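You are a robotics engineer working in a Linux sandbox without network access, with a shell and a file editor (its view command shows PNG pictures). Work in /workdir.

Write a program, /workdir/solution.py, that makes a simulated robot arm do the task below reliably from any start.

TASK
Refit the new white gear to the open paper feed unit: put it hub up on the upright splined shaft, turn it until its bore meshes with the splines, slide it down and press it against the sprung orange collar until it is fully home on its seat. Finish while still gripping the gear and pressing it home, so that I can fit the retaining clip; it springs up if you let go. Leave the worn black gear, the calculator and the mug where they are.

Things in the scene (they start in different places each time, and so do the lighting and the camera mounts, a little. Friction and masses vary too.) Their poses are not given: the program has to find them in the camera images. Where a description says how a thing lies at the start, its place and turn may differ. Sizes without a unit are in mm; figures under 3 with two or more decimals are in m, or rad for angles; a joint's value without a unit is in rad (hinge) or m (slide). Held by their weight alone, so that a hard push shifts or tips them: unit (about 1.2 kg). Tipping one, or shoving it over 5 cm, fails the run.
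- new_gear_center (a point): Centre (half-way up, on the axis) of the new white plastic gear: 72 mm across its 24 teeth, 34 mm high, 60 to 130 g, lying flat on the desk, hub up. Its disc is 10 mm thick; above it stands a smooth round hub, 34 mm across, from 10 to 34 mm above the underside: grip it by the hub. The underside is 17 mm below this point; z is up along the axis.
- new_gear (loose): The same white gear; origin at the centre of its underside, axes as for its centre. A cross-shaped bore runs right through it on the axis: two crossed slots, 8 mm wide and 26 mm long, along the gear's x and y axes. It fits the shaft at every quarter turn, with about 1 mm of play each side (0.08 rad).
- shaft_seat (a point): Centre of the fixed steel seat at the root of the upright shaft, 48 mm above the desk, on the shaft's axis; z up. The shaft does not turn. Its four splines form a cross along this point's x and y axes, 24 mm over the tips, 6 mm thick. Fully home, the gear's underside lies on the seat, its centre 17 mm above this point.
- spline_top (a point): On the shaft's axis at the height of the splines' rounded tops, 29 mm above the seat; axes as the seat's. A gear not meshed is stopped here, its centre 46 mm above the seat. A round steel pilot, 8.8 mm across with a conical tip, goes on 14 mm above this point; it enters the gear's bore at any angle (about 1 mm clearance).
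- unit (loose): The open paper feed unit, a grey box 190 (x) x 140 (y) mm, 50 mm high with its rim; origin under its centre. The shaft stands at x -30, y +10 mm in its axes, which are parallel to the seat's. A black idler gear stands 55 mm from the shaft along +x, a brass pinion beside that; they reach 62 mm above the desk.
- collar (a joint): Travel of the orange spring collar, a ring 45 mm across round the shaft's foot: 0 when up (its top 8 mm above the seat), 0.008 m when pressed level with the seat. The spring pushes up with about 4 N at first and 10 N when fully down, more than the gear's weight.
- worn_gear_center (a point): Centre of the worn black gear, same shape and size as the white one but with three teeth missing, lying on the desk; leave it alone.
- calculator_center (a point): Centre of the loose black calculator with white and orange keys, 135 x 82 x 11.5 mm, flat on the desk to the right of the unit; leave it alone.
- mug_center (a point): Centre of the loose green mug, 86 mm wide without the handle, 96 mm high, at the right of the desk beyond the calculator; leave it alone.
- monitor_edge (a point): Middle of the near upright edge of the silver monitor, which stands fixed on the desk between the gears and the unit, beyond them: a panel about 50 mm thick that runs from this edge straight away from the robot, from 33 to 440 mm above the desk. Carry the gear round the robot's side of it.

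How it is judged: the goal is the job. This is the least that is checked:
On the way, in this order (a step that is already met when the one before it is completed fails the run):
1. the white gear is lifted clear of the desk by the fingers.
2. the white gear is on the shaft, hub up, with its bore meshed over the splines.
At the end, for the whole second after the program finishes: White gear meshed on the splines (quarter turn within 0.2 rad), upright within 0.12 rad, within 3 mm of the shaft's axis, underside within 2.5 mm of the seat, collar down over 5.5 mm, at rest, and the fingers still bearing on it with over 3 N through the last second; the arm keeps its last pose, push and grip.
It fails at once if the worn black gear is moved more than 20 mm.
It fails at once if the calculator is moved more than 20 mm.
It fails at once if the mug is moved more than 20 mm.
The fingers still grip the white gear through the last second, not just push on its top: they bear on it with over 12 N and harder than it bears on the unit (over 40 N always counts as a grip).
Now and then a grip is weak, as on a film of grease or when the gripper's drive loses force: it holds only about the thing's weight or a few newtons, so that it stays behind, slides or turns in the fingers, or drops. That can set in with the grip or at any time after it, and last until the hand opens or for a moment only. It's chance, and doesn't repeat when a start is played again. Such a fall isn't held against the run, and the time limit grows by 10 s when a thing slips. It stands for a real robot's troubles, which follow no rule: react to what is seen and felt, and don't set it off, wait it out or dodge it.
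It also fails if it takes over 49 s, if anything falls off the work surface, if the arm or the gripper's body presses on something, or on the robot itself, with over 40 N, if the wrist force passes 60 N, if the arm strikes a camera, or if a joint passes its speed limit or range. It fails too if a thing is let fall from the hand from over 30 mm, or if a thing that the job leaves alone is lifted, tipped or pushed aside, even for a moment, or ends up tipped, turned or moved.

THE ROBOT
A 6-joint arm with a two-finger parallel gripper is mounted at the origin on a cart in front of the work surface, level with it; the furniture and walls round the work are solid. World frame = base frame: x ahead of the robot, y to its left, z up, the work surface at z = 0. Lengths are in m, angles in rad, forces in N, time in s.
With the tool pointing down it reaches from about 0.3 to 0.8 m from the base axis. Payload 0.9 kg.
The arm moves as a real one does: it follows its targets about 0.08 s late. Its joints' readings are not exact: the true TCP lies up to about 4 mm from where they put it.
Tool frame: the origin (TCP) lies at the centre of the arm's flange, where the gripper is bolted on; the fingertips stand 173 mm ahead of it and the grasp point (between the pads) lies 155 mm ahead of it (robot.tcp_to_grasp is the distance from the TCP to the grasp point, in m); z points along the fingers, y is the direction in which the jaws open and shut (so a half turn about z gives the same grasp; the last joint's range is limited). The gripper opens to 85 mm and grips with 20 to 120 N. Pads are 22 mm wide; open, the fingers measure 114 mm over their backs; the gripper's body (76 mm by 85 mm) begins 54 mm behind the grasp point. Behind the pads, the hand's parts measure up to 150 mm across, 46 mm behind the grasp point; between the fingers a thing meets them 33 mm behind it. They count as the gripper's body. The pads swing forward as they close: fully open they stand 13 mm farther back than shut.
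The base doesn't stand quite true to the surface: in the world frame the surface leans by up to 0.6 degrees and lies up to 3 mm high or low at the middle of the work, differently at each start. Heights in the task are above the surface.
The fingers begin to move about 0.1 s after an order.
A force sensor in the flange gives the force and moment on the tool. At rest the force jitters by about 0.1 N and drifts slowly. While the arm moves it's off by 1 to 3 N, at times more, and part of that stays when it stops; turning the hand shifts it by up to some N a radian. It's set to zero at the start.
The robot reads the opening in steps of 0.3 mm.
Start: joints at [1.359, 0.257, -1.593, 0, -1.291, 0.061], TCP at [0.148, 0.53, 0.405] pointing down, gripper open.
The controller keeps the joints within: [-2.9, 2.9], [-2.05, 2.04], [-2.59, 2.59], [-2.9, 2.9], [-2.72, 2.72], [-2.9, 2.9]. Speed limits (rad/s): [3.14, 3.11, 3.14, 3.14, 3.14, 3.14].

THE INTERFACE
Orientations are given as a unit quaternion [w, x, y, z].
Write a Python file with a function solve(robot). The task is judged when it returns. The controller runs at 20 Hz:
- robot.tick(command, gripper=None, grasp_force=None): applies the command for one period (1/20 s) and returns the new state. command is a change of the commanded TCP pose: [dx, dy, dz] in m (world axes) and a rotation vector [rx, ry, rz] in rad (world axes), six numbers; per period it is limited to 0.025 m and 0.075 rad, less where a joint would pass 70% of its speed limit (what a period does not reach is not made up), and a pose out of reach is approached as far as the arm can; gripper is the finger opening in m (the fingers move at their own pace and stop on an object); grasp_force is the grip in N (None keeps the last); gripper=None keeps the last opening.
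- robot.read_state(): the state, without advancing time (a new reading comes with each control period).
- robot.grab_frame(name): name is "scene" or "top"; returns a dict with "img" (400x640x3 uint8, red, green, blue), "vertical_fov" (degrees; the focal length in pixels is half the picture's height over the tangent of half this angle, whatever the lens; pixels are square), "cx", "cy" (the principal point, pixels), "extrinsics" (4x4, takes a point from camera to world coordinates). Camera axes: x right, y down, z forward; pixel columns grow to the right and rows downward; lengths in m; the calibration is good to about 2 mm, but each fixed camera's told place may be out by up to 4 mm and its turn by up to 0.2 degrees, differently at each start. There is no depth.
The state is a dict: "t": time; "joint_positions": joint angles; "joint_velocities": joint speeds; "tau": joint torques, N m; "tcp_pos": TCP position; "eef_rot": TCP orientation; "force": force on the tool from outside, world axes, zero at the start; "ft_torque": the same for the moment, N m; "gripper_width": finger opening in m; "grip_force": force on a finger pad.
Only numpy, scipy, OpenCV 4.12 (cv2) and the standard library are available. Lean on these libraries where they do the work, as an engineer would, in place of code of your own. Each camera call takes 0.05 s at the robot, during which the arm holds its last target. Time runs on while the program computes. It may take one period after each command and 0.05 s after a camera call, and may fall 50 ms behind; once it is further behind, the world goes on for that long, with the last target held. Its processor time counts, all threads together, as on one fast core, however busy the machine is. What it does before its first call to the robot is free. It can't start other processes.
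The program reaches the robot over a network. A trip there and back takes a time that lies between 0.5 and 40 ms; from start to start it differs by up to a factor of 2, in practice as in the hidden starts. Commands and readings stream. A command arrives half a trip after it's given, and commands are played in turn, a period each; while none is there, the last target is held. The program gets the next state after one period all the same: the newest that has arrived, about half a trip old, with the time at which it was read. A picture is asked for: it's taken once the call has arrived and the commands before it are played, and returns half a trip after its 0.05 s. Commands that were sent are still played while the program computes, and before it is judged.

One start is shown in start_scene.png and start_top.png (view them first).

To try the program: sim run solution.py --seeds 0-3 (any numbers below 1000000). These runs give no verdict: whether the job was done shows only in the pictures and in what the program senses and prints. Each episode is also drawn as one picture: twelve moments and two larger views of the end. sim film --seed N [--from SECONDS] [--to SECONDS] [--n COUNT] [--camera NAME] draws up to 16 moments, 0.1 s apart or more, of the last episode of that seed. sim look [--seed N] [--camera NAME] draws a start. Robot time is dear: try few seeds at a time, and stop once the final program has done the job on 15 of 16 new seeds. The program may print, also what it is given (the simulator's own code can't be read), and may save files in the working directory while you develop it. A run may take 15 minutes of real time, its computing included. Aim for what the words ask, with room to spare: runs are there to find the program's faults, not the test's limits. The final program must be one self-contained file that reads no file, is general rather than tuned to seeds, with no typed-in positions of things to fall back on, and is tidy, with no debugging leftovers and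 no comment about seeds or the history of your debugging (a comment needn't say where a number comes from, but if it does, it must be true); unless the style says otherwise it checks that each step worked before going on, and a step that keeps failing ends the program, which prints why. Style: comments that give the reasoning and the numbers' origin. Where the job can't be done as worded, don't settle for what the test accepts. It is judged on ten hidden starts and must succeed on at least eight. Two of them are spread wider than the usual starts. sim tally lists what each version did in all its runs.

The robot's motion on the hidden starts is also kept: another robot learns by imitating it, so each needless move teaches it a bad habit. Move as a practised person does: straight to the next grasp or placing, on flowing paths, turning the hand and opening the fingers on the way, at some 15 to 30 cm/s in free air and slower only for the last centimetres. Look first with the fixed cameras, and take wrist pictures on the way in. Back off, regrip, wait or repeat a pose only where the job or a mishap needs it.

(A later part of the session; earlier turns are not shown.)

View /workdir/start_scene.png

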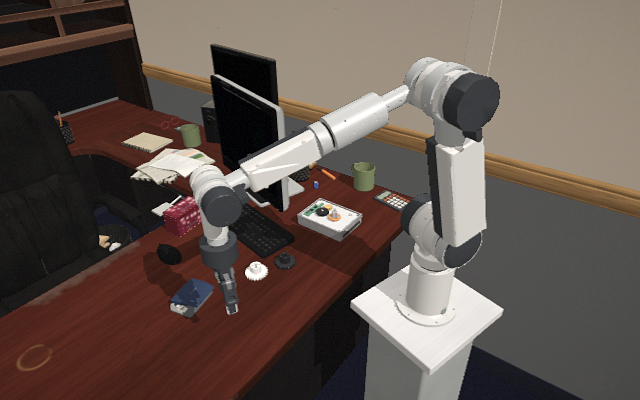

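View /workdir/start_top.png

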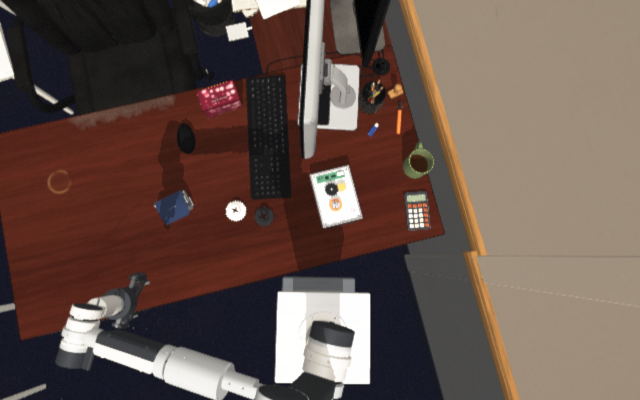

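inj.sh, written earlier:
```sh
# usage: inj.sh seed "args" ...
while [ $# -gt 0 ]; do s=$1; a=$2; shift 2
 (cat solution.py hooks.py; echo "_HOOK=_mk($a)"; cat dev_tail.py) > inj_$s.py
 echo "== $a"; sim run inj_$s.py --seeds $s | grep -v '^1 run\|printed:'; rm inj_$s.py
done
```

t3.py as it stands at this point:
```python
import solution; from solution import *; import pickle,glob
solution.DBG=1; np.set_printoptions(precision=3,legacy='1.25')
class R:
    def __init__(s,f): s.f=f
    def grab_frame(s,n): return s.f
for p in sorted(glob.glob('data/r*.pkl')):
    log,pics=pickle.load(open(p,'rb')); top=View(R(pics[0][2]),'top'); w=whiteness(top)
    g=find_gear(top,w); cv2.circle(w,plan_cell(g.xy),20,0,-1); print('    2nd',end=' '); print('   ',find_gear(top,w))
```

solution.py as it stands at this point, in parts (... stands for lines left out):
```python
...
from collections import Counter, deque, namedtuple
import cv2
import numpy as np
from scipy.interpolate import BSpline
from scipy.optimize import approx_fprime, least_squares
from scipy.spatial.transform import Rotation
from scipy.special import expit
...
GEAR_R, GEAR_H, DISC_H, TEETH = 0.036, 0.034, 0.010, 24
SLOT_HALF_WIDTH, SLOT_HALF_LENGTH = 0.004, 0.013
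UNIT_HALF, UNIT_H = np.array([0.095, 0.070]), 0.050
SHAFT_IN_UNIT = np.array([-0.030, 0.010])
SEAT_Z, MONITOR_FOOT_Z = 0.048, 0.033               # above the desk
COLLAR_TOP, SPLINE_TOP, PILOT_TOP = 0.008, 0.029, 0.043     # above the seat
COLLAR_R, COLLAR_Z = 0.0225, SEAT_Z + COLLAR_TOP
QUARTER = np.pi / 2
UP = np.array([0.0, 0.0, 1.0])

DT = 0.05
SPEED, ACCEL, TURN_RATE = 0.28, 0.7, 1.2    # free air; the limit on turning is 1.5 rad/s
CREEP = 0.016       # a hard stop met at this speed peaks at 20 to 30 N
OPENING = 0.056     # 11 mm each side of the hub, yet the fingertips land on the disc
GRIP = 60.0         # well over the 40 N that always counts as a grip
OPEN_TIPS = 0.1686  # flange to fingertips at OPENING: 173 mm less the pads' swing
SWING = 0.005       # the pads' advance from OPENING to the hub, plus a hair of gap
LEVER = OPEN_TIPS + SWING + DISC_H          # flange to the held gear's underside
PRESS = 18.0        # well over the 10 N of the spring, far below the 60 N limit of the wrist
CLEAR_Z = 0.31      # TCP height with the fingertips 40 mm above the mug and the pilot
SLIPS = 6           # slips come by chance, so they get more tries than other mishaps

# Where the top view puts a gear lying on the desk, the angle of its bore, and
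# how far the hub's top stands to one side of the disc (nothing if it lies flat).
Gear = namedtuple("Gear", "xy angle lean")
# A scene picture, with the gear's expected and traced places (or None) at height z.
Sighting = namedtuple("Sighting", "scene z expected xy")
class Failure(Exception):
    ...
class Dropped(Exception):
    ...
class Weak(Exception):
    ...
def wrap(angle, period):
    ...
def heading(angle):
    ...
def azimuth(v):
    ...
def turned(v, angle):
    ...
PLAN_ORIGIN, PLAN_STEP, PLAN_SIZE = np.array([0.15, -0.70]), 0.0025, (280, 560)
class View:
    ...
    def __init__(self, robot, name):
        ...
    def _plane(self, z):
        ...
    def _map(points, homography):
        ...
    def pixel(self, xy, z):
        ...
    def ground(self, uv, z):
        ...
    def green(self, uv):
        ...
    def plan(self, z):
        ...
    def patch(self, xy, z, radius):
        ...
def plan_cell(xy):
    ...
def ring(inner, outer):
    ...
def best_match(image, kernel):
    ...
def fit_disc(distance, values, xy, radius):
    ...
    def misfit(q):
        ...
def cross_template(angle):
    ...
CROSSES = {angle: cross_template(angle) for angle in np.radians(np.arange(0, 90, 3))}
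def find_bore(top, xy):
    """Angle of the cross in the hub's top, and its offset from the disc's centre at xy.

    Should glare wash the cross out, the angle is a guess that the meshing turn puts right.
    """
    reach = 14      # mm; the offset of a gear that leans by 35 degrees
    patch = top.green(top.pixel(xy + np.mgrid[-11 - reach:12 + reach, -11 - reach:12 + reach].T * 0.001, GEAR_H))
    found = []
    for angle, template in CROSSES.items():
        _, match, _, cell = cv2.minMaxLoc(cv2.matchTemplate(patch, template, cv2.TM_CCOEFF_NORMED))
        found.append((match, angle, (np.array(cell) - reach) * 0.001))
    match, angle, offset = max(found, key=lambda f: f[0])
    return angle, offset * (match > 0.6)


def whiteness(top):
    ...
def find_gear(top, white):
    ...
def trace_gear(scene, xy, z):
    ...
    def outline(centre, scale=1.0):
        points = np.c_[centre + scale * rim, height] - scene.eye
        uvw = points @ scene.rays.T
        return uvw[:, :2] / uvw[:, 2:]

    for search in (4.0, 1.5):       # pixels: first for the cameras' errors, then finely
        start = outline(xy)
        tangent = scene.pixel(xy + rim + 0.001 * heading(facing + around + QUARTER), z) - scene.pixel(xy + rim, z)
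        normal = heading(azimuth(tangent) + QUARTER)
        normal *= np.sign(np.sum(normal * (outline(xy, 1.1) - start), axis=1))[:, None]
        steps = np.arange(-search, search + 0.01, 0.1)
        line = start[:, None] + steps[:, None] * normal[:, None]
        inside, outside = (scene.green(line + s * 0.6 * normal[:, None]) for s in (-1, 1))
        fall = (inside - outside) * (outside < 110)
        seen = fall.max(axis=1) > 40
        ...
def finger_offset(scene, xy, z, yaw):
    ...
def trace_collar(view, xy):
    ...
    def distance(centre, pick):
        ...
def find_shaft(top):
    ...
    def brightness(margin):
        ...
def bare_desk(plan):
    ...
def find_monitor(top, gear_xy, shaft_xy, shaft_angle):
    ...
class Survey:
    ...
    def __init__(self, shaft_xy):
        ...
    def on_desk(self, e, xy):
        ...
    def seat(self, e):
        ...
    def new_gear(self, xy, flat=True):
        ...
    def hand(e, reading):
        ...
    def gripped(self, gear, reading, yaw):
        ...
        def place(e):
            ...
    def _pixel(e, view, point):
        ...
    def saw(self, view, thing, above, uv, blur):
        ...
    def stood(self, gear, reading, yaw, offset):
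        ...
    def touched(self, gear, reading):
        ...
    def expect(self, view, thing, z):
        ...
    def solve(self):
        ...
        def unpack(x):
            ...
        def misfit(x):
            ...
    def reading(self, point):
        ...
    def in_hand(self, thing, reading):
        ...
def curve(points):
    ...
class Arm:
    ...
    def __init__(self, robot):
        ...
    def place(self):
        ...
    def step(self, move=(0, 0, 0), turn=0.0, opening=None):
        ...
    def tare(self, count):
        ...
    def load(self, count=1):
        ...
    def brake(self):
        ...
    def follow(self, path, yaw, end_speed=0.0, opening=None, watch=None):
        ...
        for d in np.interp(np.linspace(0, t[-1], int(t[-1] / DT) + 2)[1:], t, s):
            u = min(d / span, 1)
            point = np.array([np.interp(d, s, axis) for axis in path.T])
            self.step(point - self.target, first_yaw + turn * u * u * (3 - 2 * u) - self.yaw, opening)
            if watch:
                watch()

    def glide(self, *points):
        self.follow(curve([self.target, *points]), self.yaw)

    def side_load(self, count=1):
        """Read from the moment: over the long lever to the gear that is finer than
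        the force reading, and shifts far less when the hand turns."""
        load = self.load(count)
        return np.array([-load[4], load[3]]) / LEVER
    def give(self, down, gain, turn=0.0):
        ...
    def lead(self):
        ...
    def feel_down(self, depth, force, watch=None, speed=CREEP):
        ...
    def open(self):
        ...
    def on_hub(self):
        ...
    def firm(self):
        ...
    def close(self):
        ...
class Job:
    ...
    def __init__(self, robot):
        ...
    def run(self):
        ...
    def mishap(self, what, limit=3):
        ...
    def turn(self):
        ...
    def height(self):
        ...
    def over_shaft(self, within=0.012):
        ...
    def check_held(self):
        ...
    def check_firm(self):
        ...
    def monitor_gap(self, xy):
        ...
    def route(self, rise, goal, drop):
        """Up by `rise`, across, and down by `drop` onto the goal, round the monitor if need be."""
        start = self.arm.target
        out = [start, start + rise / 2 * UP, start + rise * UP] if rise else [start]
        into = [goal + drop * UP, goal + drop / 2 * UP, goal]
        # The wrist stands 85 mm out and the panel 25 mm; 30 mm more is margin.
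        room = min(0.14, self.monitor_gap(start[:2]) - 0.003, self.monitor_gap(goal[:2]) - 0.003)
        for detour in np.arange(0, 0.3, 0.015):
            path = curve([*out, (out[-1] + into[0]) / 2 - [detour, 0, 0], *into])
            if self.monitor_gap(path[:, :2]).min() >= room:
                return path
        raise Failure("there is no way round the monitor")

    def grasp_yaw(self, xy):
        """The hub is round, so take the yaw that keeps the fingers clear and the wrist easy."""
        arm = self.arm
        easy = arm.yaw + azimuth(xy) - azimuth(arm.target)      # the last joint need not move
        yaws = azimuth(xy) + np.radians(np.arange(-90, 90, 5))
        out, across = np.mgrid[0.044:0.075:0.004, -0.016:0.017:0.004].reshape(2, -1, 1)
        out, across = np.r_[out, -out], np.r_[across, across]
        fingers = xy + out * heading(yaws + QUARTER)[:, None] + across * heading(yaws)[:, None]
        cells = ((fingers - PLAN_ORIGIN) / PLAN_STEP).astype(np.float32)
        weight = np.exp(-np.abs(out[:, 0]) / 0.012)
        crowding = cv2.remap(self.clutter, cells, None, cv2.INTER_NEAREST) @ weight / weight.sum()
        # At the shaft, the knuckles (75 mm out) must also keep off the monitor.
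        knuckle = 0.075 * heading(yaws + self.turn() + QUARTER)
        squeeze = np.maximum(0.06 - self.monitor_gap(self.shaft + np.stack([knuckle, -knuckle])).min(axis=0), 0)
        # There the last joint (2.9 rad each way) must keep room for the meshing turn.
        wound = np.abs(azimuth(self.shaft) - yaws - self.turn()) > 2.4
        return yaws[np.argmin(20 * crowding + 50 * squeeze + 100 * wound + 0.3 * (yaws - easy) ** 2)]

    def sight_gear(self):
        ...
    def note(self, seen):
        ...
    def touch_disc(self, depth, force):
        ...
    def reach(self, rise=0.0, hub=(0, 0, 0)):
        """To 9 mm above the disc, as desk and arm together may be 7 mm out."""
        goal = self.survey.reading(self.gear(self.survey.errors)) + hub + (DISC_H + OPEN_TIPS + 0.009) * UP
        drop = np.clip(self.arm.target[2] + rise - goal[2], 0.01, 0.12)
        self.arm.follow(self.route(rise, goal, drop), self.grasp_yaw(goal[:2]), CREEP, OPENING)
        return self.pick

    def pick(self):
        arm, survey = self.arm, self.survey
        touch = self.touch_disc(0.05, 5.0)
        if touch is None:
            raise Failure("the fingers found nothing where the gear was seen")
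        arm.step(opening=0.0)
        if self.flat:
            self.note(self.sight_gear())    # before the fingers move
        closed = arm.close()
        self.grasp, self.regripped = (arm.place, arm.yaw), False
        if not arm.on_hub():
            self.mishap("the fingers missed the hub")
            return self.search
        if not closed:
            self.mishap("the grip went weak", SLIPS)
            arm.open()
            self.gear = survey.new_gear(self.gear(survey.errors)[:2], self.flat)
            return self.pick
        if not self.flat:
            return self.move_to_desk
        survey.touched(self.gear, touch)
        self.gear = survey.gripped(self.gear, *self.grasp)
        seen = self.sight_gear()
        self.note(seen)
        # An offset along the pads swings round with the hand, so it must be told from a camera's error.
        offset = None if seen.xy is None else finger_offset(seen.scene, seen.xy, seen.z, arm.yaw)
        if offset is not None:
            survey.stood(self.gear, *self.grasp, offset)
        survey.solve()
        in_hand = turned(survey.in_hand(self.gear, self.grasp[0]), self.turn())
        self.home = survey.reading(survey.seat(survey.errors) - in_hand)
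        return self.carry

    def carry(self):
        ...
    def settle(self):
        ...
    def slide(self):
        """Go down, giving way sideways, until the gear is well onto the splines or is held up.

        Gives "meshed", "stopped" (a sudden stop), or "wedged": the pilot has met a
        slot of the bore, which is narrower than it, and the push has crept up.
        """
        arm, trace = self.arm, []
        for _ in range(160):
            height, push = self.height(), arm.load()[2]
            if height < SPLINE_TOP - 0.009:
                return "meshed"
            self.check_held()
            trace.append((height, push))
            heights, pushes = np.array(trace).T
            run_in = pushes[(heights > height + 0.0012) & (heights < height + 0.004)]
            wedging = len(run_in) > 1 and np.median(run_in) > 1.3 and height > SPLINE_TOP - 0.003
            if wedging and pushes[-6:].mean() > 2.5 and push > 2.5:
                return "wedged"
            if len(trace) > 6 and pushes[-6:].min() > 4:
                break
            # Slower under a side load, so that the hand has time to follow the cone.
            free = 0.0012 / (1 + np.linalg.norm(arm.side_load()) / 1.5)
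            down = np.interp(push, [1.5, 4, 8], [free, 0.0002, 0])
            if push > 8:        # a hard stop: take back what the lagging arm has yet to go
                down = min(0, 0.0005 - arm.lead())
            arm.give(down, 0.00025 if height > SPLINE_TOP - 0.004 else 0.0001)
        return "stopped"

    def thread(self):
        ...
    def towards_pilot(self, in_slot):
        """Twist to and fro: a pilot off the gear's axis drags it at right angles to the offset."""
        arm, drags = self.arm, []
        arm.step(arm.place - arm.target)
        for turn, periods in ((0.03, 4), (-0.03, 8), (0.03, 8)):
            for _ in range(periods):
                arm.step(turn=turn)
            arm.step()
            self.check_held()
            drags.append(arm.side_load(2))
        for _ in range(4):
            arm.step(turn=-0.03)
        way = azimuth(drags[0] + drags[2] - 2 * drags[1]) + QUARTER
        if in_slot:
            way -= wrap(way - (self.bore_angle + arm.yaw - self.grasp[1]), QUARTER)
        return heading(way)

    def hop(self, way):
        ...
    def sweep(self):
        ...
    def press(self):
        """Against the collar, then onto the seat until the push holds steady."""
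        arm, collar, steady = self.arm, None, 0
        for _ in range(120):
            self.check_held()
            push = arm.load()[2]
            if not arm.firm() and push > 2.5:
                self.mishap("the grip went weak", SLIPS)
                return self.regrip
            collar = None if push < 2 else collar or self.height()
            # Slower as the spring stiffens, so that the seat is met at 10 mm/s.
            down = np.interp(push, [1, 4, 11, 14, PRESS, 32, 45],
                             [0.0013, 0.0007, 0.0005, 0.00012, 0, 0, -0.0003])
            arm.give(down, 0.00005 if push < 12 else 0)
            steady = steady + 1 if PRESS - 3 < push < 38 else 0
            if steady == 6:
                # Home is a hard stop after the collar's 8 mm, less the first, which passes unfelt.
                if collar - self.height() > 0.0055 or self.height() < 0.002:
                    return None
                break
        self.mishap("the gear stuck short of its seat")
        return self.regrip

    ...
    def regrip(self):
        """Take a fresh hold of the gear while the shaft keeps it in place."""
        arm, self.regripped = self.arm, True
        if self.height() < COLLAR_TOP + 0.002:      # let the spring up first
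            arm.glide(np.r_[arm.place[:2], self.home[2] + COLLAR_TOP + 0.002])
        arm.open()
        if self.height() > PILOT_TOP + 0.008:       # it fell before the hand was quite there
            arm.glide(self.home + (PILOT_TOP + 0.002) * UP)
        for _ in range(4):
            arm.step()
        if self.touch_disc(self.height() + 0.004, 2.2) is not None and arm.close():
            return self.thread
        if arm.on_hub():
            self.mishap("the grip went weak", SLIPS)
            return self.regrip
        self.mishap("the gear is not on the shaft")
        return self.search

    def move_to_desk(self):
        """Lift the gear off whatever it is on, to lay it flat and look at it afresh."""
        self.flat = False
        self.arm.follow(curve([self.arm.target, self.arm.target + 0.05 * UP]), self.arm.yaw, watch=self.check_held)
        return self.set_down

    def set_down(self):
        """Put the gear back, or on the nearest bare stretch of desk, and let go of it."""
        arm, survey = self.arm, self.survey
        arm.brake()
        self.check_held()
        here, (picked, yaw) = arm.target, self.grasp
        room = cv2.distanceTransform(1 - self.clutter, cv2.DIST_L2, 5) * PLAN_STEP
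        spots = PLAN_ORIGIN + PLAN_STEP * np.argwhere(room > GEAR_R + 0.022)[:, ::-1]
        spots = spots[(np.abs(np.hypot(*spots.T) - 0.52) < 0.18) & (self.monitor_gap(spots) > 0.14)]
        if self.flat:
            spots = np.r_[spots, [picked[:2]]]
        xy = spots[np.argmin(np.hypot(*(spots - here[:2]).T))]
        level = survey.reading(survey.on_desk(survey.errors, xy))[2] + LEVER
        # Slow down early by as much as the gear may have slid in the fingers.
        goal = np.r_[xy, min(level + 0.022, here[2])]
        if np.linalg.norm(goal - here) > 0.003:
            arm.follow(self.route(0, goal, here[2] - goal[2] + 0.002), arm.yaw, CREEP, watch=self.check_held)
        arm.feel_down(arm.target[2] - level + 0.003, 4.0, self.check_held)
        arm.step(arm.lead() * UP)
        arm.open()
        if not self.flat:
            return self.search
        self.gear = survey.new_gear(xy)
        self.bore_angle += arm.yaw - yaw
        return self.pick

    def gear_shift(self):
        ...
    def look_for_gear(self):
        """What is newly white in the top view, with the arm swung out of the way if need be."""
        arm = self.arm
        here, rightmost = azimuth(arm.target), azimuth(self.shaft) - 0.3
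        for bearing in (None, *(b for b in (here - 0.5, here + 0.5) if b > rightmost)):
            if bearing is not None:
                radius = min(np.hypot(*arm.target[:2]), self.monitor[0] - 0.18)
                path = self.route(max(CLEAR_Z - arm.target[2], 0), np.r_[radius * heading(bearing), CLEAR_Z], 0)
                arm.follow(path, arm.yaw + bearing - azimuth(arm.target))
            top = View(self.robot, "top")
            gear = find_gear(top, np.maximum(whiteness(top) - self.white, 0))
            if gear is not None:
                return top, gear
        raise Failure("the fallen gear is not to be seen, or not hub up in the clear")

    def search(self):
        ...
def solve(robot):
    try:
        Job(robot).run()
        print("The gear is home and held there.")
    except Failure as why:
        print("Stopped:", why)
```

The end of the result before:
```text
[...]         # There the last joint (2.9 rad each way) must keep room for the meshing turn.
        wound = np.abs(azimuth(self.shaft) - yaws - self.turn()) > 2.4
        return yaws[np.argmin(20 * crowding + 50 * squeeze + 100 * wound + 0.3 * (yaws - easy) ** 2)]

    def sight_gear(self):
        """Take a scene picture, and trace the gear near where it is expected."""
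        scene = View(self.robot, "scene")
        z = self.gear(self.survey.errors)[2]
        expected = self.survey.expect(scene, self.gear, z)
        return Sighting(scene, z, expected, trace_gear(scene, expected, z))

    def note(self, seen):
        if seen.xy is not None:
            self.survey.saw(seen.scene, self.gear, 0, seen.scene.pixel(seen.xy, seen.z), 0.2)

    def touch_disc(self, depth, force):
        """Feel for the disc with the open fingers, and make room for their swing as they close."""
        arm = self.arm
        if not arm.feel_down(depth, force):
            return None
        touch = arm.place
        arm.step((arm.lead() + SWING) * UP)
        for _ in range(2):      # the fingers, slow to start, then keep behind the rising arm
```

```bash
cd /workdir; python3 - <<'E'
s=open('solution.py').read()
def between(a,b,new):
    global s
    i=s.index(a); j=s.index(b,i) if b else len(s); s=s[:i]+new+s[j:]
def rep(a,b):
    global s
    assert s.count(a)==1,(a,s.count(a)); s=s.replace(a,b)
between("        # The wrist stands 85","    def grasp_yaw",'''        # The wrist stands some 85 mm out and the panel 25 mm; 30 mm more is margin.
        # Where an end of the path is itself nearer than that, keep about as far off as it is.
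        room = min(0.14, 0.96 * self.monitor_gap(start[:2]), 0.96 * self.monitor_gap(goal[:2]))
        straight = np.linspace(out[-1], into[0], 4)[1:3]
        paths = [curve([*out, *straight - [detour, 0, 0], *into]) for detour in np.arange(0, 0.26, 0.01)]
        gaps = [min(self.monitor_gap(path[:, :2]).min(), room) for path in paths]
        return paths[np.argmax(gaps)]       # the first with room enough, or else the roomiest

''')
rep("0.28, 0.7, 1.2 ","0.28, 0.7, 1.0 ")
open('solution.py','w').write(s)
E
cat > t8.py <<'E'
from solution import *; import pickle,glob,time,types
Q=[];P=[]
for p in glob.glob('data/r*.pkl'):
    log,_=pickle.load(open(p,'rb'))
    for l in log[::5]: Q.append(l[3]['joint_positions']);P.append(l[3]['tcp_pos'])
Q=np.array(Q);P=np.array(P); r=P[:,0]*np.cos(Q[:,0])+P[:,1]*np.sin(Q[:,0])
def fk(x): a=Q[:,1];b=Q[:,1]-Q[:,2]; return np.r_[x[0]+x[2]*np.sin(a+x[4])+x[3]*np.sin(b+x[5])-r,x[1]+x[2]*np.cos(a+x[4])+x[3]*np.cos(b+x[5])-P[:,2]]
f=least_squares(fk,[0,.2,.45,.45,0,0]); x=f.x; print(x.round(3),np.abs(f.fun).max())
for z in (.19,.26,.31,.4): print(z,x[0]+np.sqrt((x[2]+x[3])**2-(z-x[1])**2))
j=Job.__new__(Job); j.monitor=np.array([.618,.065]); rng=np.random.default_rng(0); img=np.full((700,900,3),255,np.uint8); W=[]
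px=lambda p:np.c_[(0.55-p[:,1])*1000,(0.85-p[:,0])*1000].astype(np.int32)
for i in range(300):
    g=rng.uniform([.33,.2],[.66,.48]); u=rng.uniform([.36,-.2],[.62,.04])
    if j.monitor_gap(u)<.085: continue
    j.arm=types.SimpleNamespace(target=np.r_[g,.183]); t=time.process_time(); p=j.route(.065,np.r_[u,.288],.03); t=time.process_time()-t
    lat=np.hypot(*(p[:,:2]-g).T); lu=np.hypot(*(p[:,:2]-u).T)
    W.append([j.monitor_gap(p[:,:2]).min()/min(.14,j.monitor_gap(u),j.monitor_gap(g)),np.interp(.003,lat[:60],p[:60,2])-.183,np.interp(.03,lat[:70],p[:70,2])-.183,p[lu<.17,2].min()-.183,p[lu<.045,2].min()-.183,np.hypot(*p[:,:2].T).min(),t])
    if i<45: cv2.polylines(img,[px(p)],False,(200,0,0))
cv2.polylines(img,[px(np.array([[.618,.065],[.85,.065]]))],False,(0,0,0),50); cv2.imwrite('pics/routes.png',img)
print(np.min(W,0).round(3),np.median(W,0).round(3))
E
python3 t8.py
```

View /workdir/pics/routes.png

```text
[0.    0.137 0.409 0.463 0.    0.001] 0.0016502075227614599
0.19 0.8710006406038149
0.26 0.8639068271165316
0.31 0.8553029896060774
0.4 0.832055134227316
[0.855 0.03  0.053 0.075 0.105 0.257 0.001] [1.026e+00 3.700e-02 6.200e-02 1.050e-01 1.050e-01 4.400e-01 1.000e-03]
```

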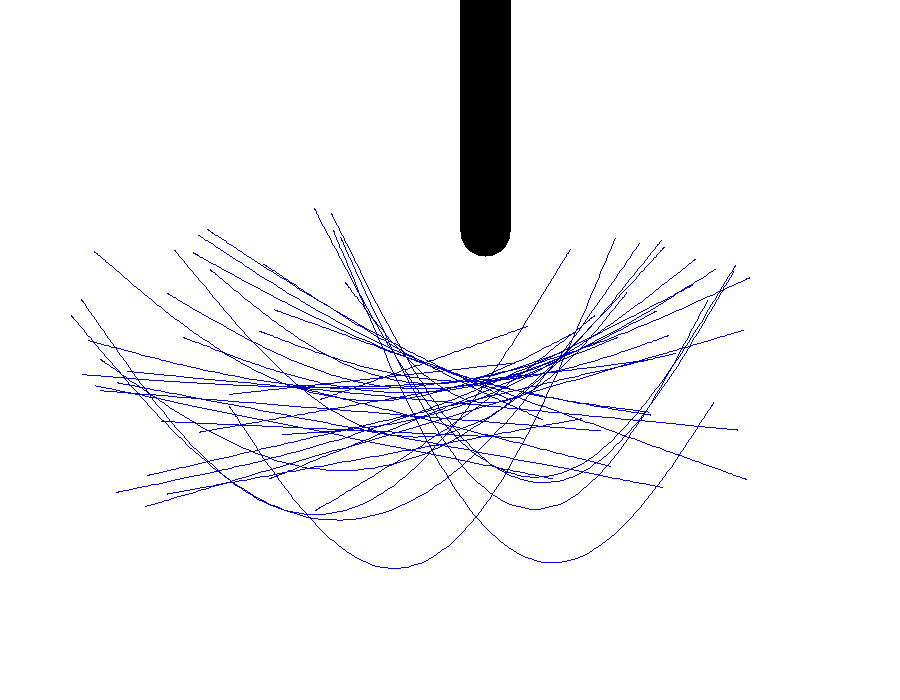

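```bash
cd /workdir; python3 - <<'E'
s=open('solution.py').read()
def between(a,b,new):
    global s
    i=s.index(a); j=s.index(b,i) if b else len(s); s=s[:i]+new+s[j:]
def rep(a,b):
    global s
    assert s.count(a)==1,(a,s.count(a)); s=s.replace(a,b)
between("        # The wrist stands some 85","    def grasp_yaw",'''        # Try the two middle points at all sorts of detours towards the robot.
        detours = np.mgrid[0:0.2:0.02, 0:0.2:0.02].reshape(2, -1)
        points = np.repeat(np.array([*out, *np.linspace(out[-1], into[0], 4)[1:3], *into])[:, None],
                           detours.shape[1], axis=1)
        points[len(out):len(out) + 2, :, 0] -= detours
        paths = curve(points)
        # The wrist stands some 85 mm out and the panel 25 mm; 30 mm more is margin.
        # Where an end of the path is itself nearer than that, keep as far off as it is.
        gaps = self.monitor_gap(paths[..., :2])
        shortfall = np.maximum(min(0.14, gaps[0, 0], gaps[-1, 0]) - gaps.min(axis=0), 0)
        length = np.linalg.norm(np.diff(paths, axis=0), axis=2).sum(axis=0)
        return paths[:, np.argmin(length + 8 * shortfall)]

''')
open('solution.py','w').write(s)
E
python3 t8.py | tail -1; sh inj.sh 21 "'grease','carry',1,9" 22 "'drop','carry',13" 14 "'drop','carry',24"
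```

View /workdir/pics/routes.png

```text
[0.799 0.031 0.055 0.075 0.105 0.363 0.001] [1.026e+00 3.700e-02 6.200e-02 1.050e-01 1.050e-01 4.560e-01 1.000e-03]
== 'grease','carry',1,9
seed 21: ran (15.47 s, 0.07 s of it while the program computed)
  peaks (forces smoothed over 0.04 s; joint_speed as a share of its limit): {'wrist_N': 21.88, 'joint_speed': 0.2}
    3.9 s: the gear slipped out of the fingers
    The gear is home and held there.
    log 19645 reach@0.2 touch_disc@1.9 pick@2.9 carry@3.3 @3.9 search@4.2 reach@4.7 touch_disc@5.8 pick@6.7 carry@7.1 slide@9.7 press@11.5 @13.2
    end t 14.2 off [ 0.17 -0.32  0.73] F [-5.26  1.58 21.78] M [181.   925.96 -64.59] grip 63 w 31.7 sightings 11
    weak (3.88, 'carry') (3.88, 'carry')
seed 21 drawn, picture: /workdir/pics/film_56_21.png
== 'drop','carry',13
seed 22: ran (17.04 s, 0.07 s of it while the program computed)
  peaks (forces smoothed over 0.04 s; joint_speed as a share of its limit): {'wrist_N': 25.55, 'joint_speed': 0.39}
    4.6 s: the grip went weak
    4.8 s: the gear slipped out of the fingers
    The gear is home and held there.
    log 65880 reach@0.2 touch_disc@2.5 pick@3.5 carry@3.9 set_down@4.6 @4.9 search@4.9 look_for_gear@5.5 reach@7.0 touch_disc@8.6 pick@9.5 carry@9.9 slide@11.9 press@13.3 @14.8
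    end t 15.7 off [-0.14 -0.04 -0.52] F [-3.97  1.59 19.01] M [413.13 877.7  -12.27] grip 61 w 32.3 sightings 12
    weak (4.58, 'carry') (4.58, 'carry')
seed 22 drawn, picture: /workdir/pics/film_57_22.png
== 'drop','carry',24
seed 14: ran (17.0 s, 0.08 s of it while the program computed)
  peaks (forces smoothed over 0.04 s; joint_speed as a share of its limit): {'wrist_N': 27.75, 'joint_speed': 0.4}
    4.9 s: the grip went weak
    5.1 s: the gear slipped out of the fingers
    The gear is home and held there.
    log 67477 reach@0.2 touch_disc@2.2 pick@3.2 carry@3.6 set_down@4.9 @5.2 search@5.2 look_for_gear@5.8 reach@7.2 touch_disc@8.8 pick@9.6 carry@10.1 slide@11.9 press@13.3 @14.8
    end t 15.7 off [-0.08 -0.03 -0.23] F [-4.51  3.22 25.63] M [ 602.98 1033.17  -16.83] grip 62 w 31.7 sightings 12
    weak (4.89, 'carry') (4.89, 'carry')
seed 14 drawn, picture: /workdir/pics/film_58_14.png
```

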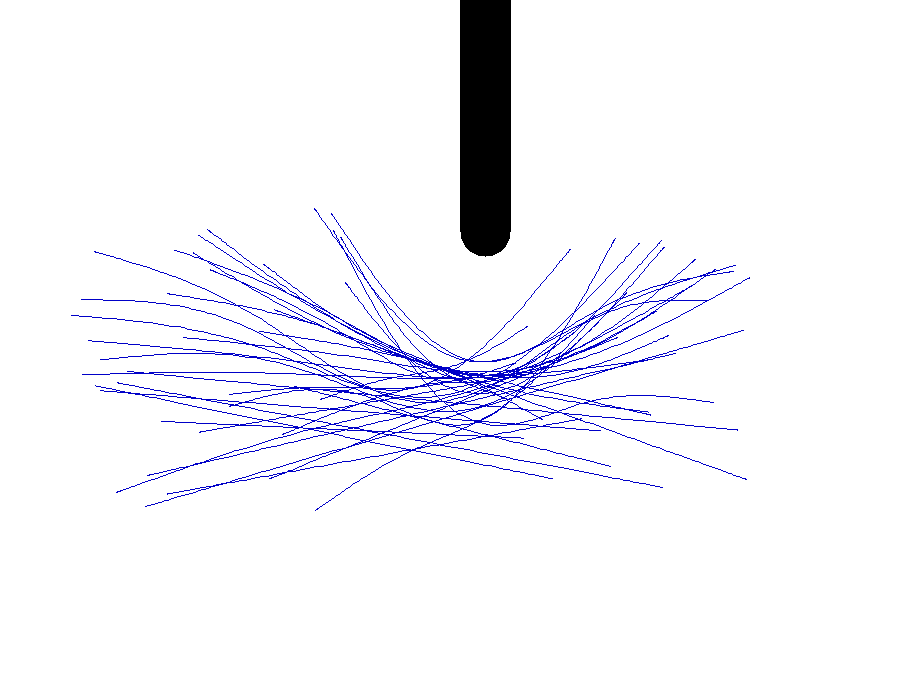

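```bash
cd /workdir; python3 - <<'E'
s=open('solution.py').read()
def rep(a,b):
    global s
    assert s.count(a)==1,(a,s.count(a)); s=s.replace(a,b)
rep("fingertips 40 mm above the mug","fingertips over 40 mm above the mug")
rep('''    def pick(self):
''','''    def pick(self):
        """Grip the hub, and work out from the pictures where the hand must take it."""
''')
rep("""                if collar - self.height() > 0.0055 or self.height() < 0.002:
                    return None
""","""                travel = collar - self.height()
                if arm.firm() and (travel > 0.0055 or self.height() < 0.002):
                    print(f"The gear is home: collar felt for {travel * 1000:.1f} mm, push {push:.0f} N, "
                          f"grip {arm.state['grip_force']:.0f} N.")
                    return None
""")
rep("""        print("The gear is home and held there.")
""","")
rep('''    def glide(self, *points):
        self.follow(curve([self.target, *points]), self.yaw)
''','''    def glide(self, goal, watch=None):
        self.follow(curve([self.target, goal]), self.yaw, watch=watch)
''')
rep("self.arm.follow(curve([self.arm.target, self.arm.target + 0.05 * UP]), self.arm.yaw, watch=self.check_held)","self.arm.glide(self.arm.target + 0.05 * UP, self.check_held)")
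rep("""        tangent = scene.pixel(xy + rim + 0.001 * heading(facing + around + QUARTER), z) - scene.pixel(xy + rim, z)
        normal = heading(azimuth(tangent) + QUARTER)""","""        onward = 0.001 * heading(facing + around + QUARTER)
        normal = heading(azimuth(scene.pixel(xy + rim + onward, z) - scene.pixel(xy + rim, z)) + QUARTER)""")
rep("""    patch = top.green(top.pixel(xy + np.mgrid[-11 - reach:12 + reach, -11 - reach:12 + reach].T * 0.001, GEAR_H))
""","""    half = reach + 11
    patch = top.green(top.pixel(xy + np.mgrid[-half:half + 1, -half:half + 1].T * 0.001, GEAR_H))
""")
rep("        fall = (inside - outside) * (outside < 110)\n","        fall = (inside - outside) * (outside < 110)     # edges to the dark desk, not of shadows on the gear\n")
rep("        spots = spots[(np.abs(np.hypot(*spots.T) - 0.52) < 0.18) & (self.monitor_gap(spots) > 0.14)]\n","        radius = np.hypot(*spots.T)         # well inside the arm's reach of 0.3 to 0.8 m\n        spots = spots[(radius > 0.34) & (radius < 0.7) & (self.monitor_gap(spots) > MONITOR_ROOM)]\n")
rep("""        # The wrist stands some 85 mm out and the panel 25 mm; 30 mm more is margin.
        # Where an end of the path is itself nearer than that, keep as far off as it is.""","""        # Take the shortest with room enough, or with as much as its ends have.""")
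rep("min(0.14, gaps[0, 0]","min(MONITOR_ROOM, gaps[0, 0]")
rep("self.monitor[0] - 0.18)","self.monitor[0] - MONITOR_ROOM - 0.04)")
rep("SLIPS = 6 ","MONITOR_ROOM = 0.14     # the wrist stands some 85 mm out, the panel 25 mm; the rest is margin\nSLIPS = 6 ")
rep("            arm.give(down, 0.00025 if height","            # The grip is soft on the pilot and stiff once on the splines, so give less there.\n            arm.give(down, 0.00025 if height")
rep("        for _ in range(4):\n            arm.step()\n        if self.touch_disc(self.height() + 0.004, 2.2)","        for _ in range(4):      # the wrist's reading must settle: the collar gives way at only 4 N\n            arm.step()\n        if self.touch_disc(self.height() + 0.004, 2.2)")
open('solution.py','w').write(s)
E
python3 -c "import solution"; awk 'length>112' solution.py; wc -l solution.py; sim run solution.py --seeds 1000-1007 | grep -v 'printed:'
```

```text
983 solution.py
seed 1000: ran (11.36 s)
  peaks (forces smoothed over 0.04 s; joint_speed as a share of its limit): {'wrist_N': 24.21, 'joint_speed': 0.23}
    The gear is home: collar felt for 7.5 mm, push 25 N, grip 63 N.
seed 1001: ran (10.57 s, 0.06 s of it while the program computed)
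  peaks (forces smoothed over 0.04 s; joint_speed as a share of its limit): {'wrist_N': 23.37, 'joint_speed': 0.19}
    The gear is home: collar felt for 7.8 mm, push 24 N, grip 64 N.
seed 1002: ran (10.36 s)
  peaks (forces smoothed over 0.04 s; joint_speed as a share of its limit): {'wrist_N': 23.7, 'joint_speed': 0.22}
    The gear is home: collar felt for 7.9 mm, push 25 N, grip 62 N.
seed 1003: ran (10.37 s, 0.06 s of it while the program computed)
  peaks (forces smoothed over 0.04 s; joint_speed as a share of its limit): {'wrist_N': 22.41, 'joint_speed': 0.18}
    The gear is home: collar felt for 7.4 mm, push 23 N, grip 64 N.
seed 1004: ran (10.36 s)
  peaks (forces smoothed over 0.04 s; joint_speed as a share of its limit): {'wrist_N': 22.27, 'joint_speed': 0.18}
    The gear is home: collar felt for 7.2 mm, push 22 N, grip 62 N.
seed 1005: ran (12.46 s)
  peaks (forces smoothed over 0.04 s; joint_speed as a share of its limit): {'wrist_N': 23.0, 'joint_speed': 0.22}
    3.4 s: the grip went weak
    The gear is home: collar felt for 7.4 mm, push 24 N, grip 63 N.
seed 1006: ran (10.56 s)
  peaks (forces smoothed over 0.04 s; joint_speed as a share of its limit): {'wrist_N': 22.45, 'joint_speed': 0.28}
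    The gear is home: collar felt for 7.1 mm, push 22 N, grip 63 N.
seed 1007: ran (12.26 s)
  peaks (forces smoothed over 0.04 s; joint_speed as a share of its limit): {'wrist_N': 25.31, 'joint_speed': 0.37}
    3.7 s: the grip went weak
    The gear is home: collar felt for 8.0 mm, push 23 N, grip 63 N.
seed 1000 drawn, picture: /workdir/pics/film_66_1000.png
seed 1001 drawn, picture: /workdir/pics/film_66_1001.png
seed 1002 drawn, picture: /workdir/pics/film_66_1002.png
seed 1003 drawn, picture: /workdir/pics/film_66_1003.png
seed 1004 drawn, picture: /workdir/pics/film_66_1004.png
seed 1005 drawn, picture: /workdir/pics/film_66_1005.png
seed 1006 drawn, picture: /workdir/pics/film_66_1006.png
seed 1007 drawn, picture: /workdir/pics/film_66_1007.png
8 run
```

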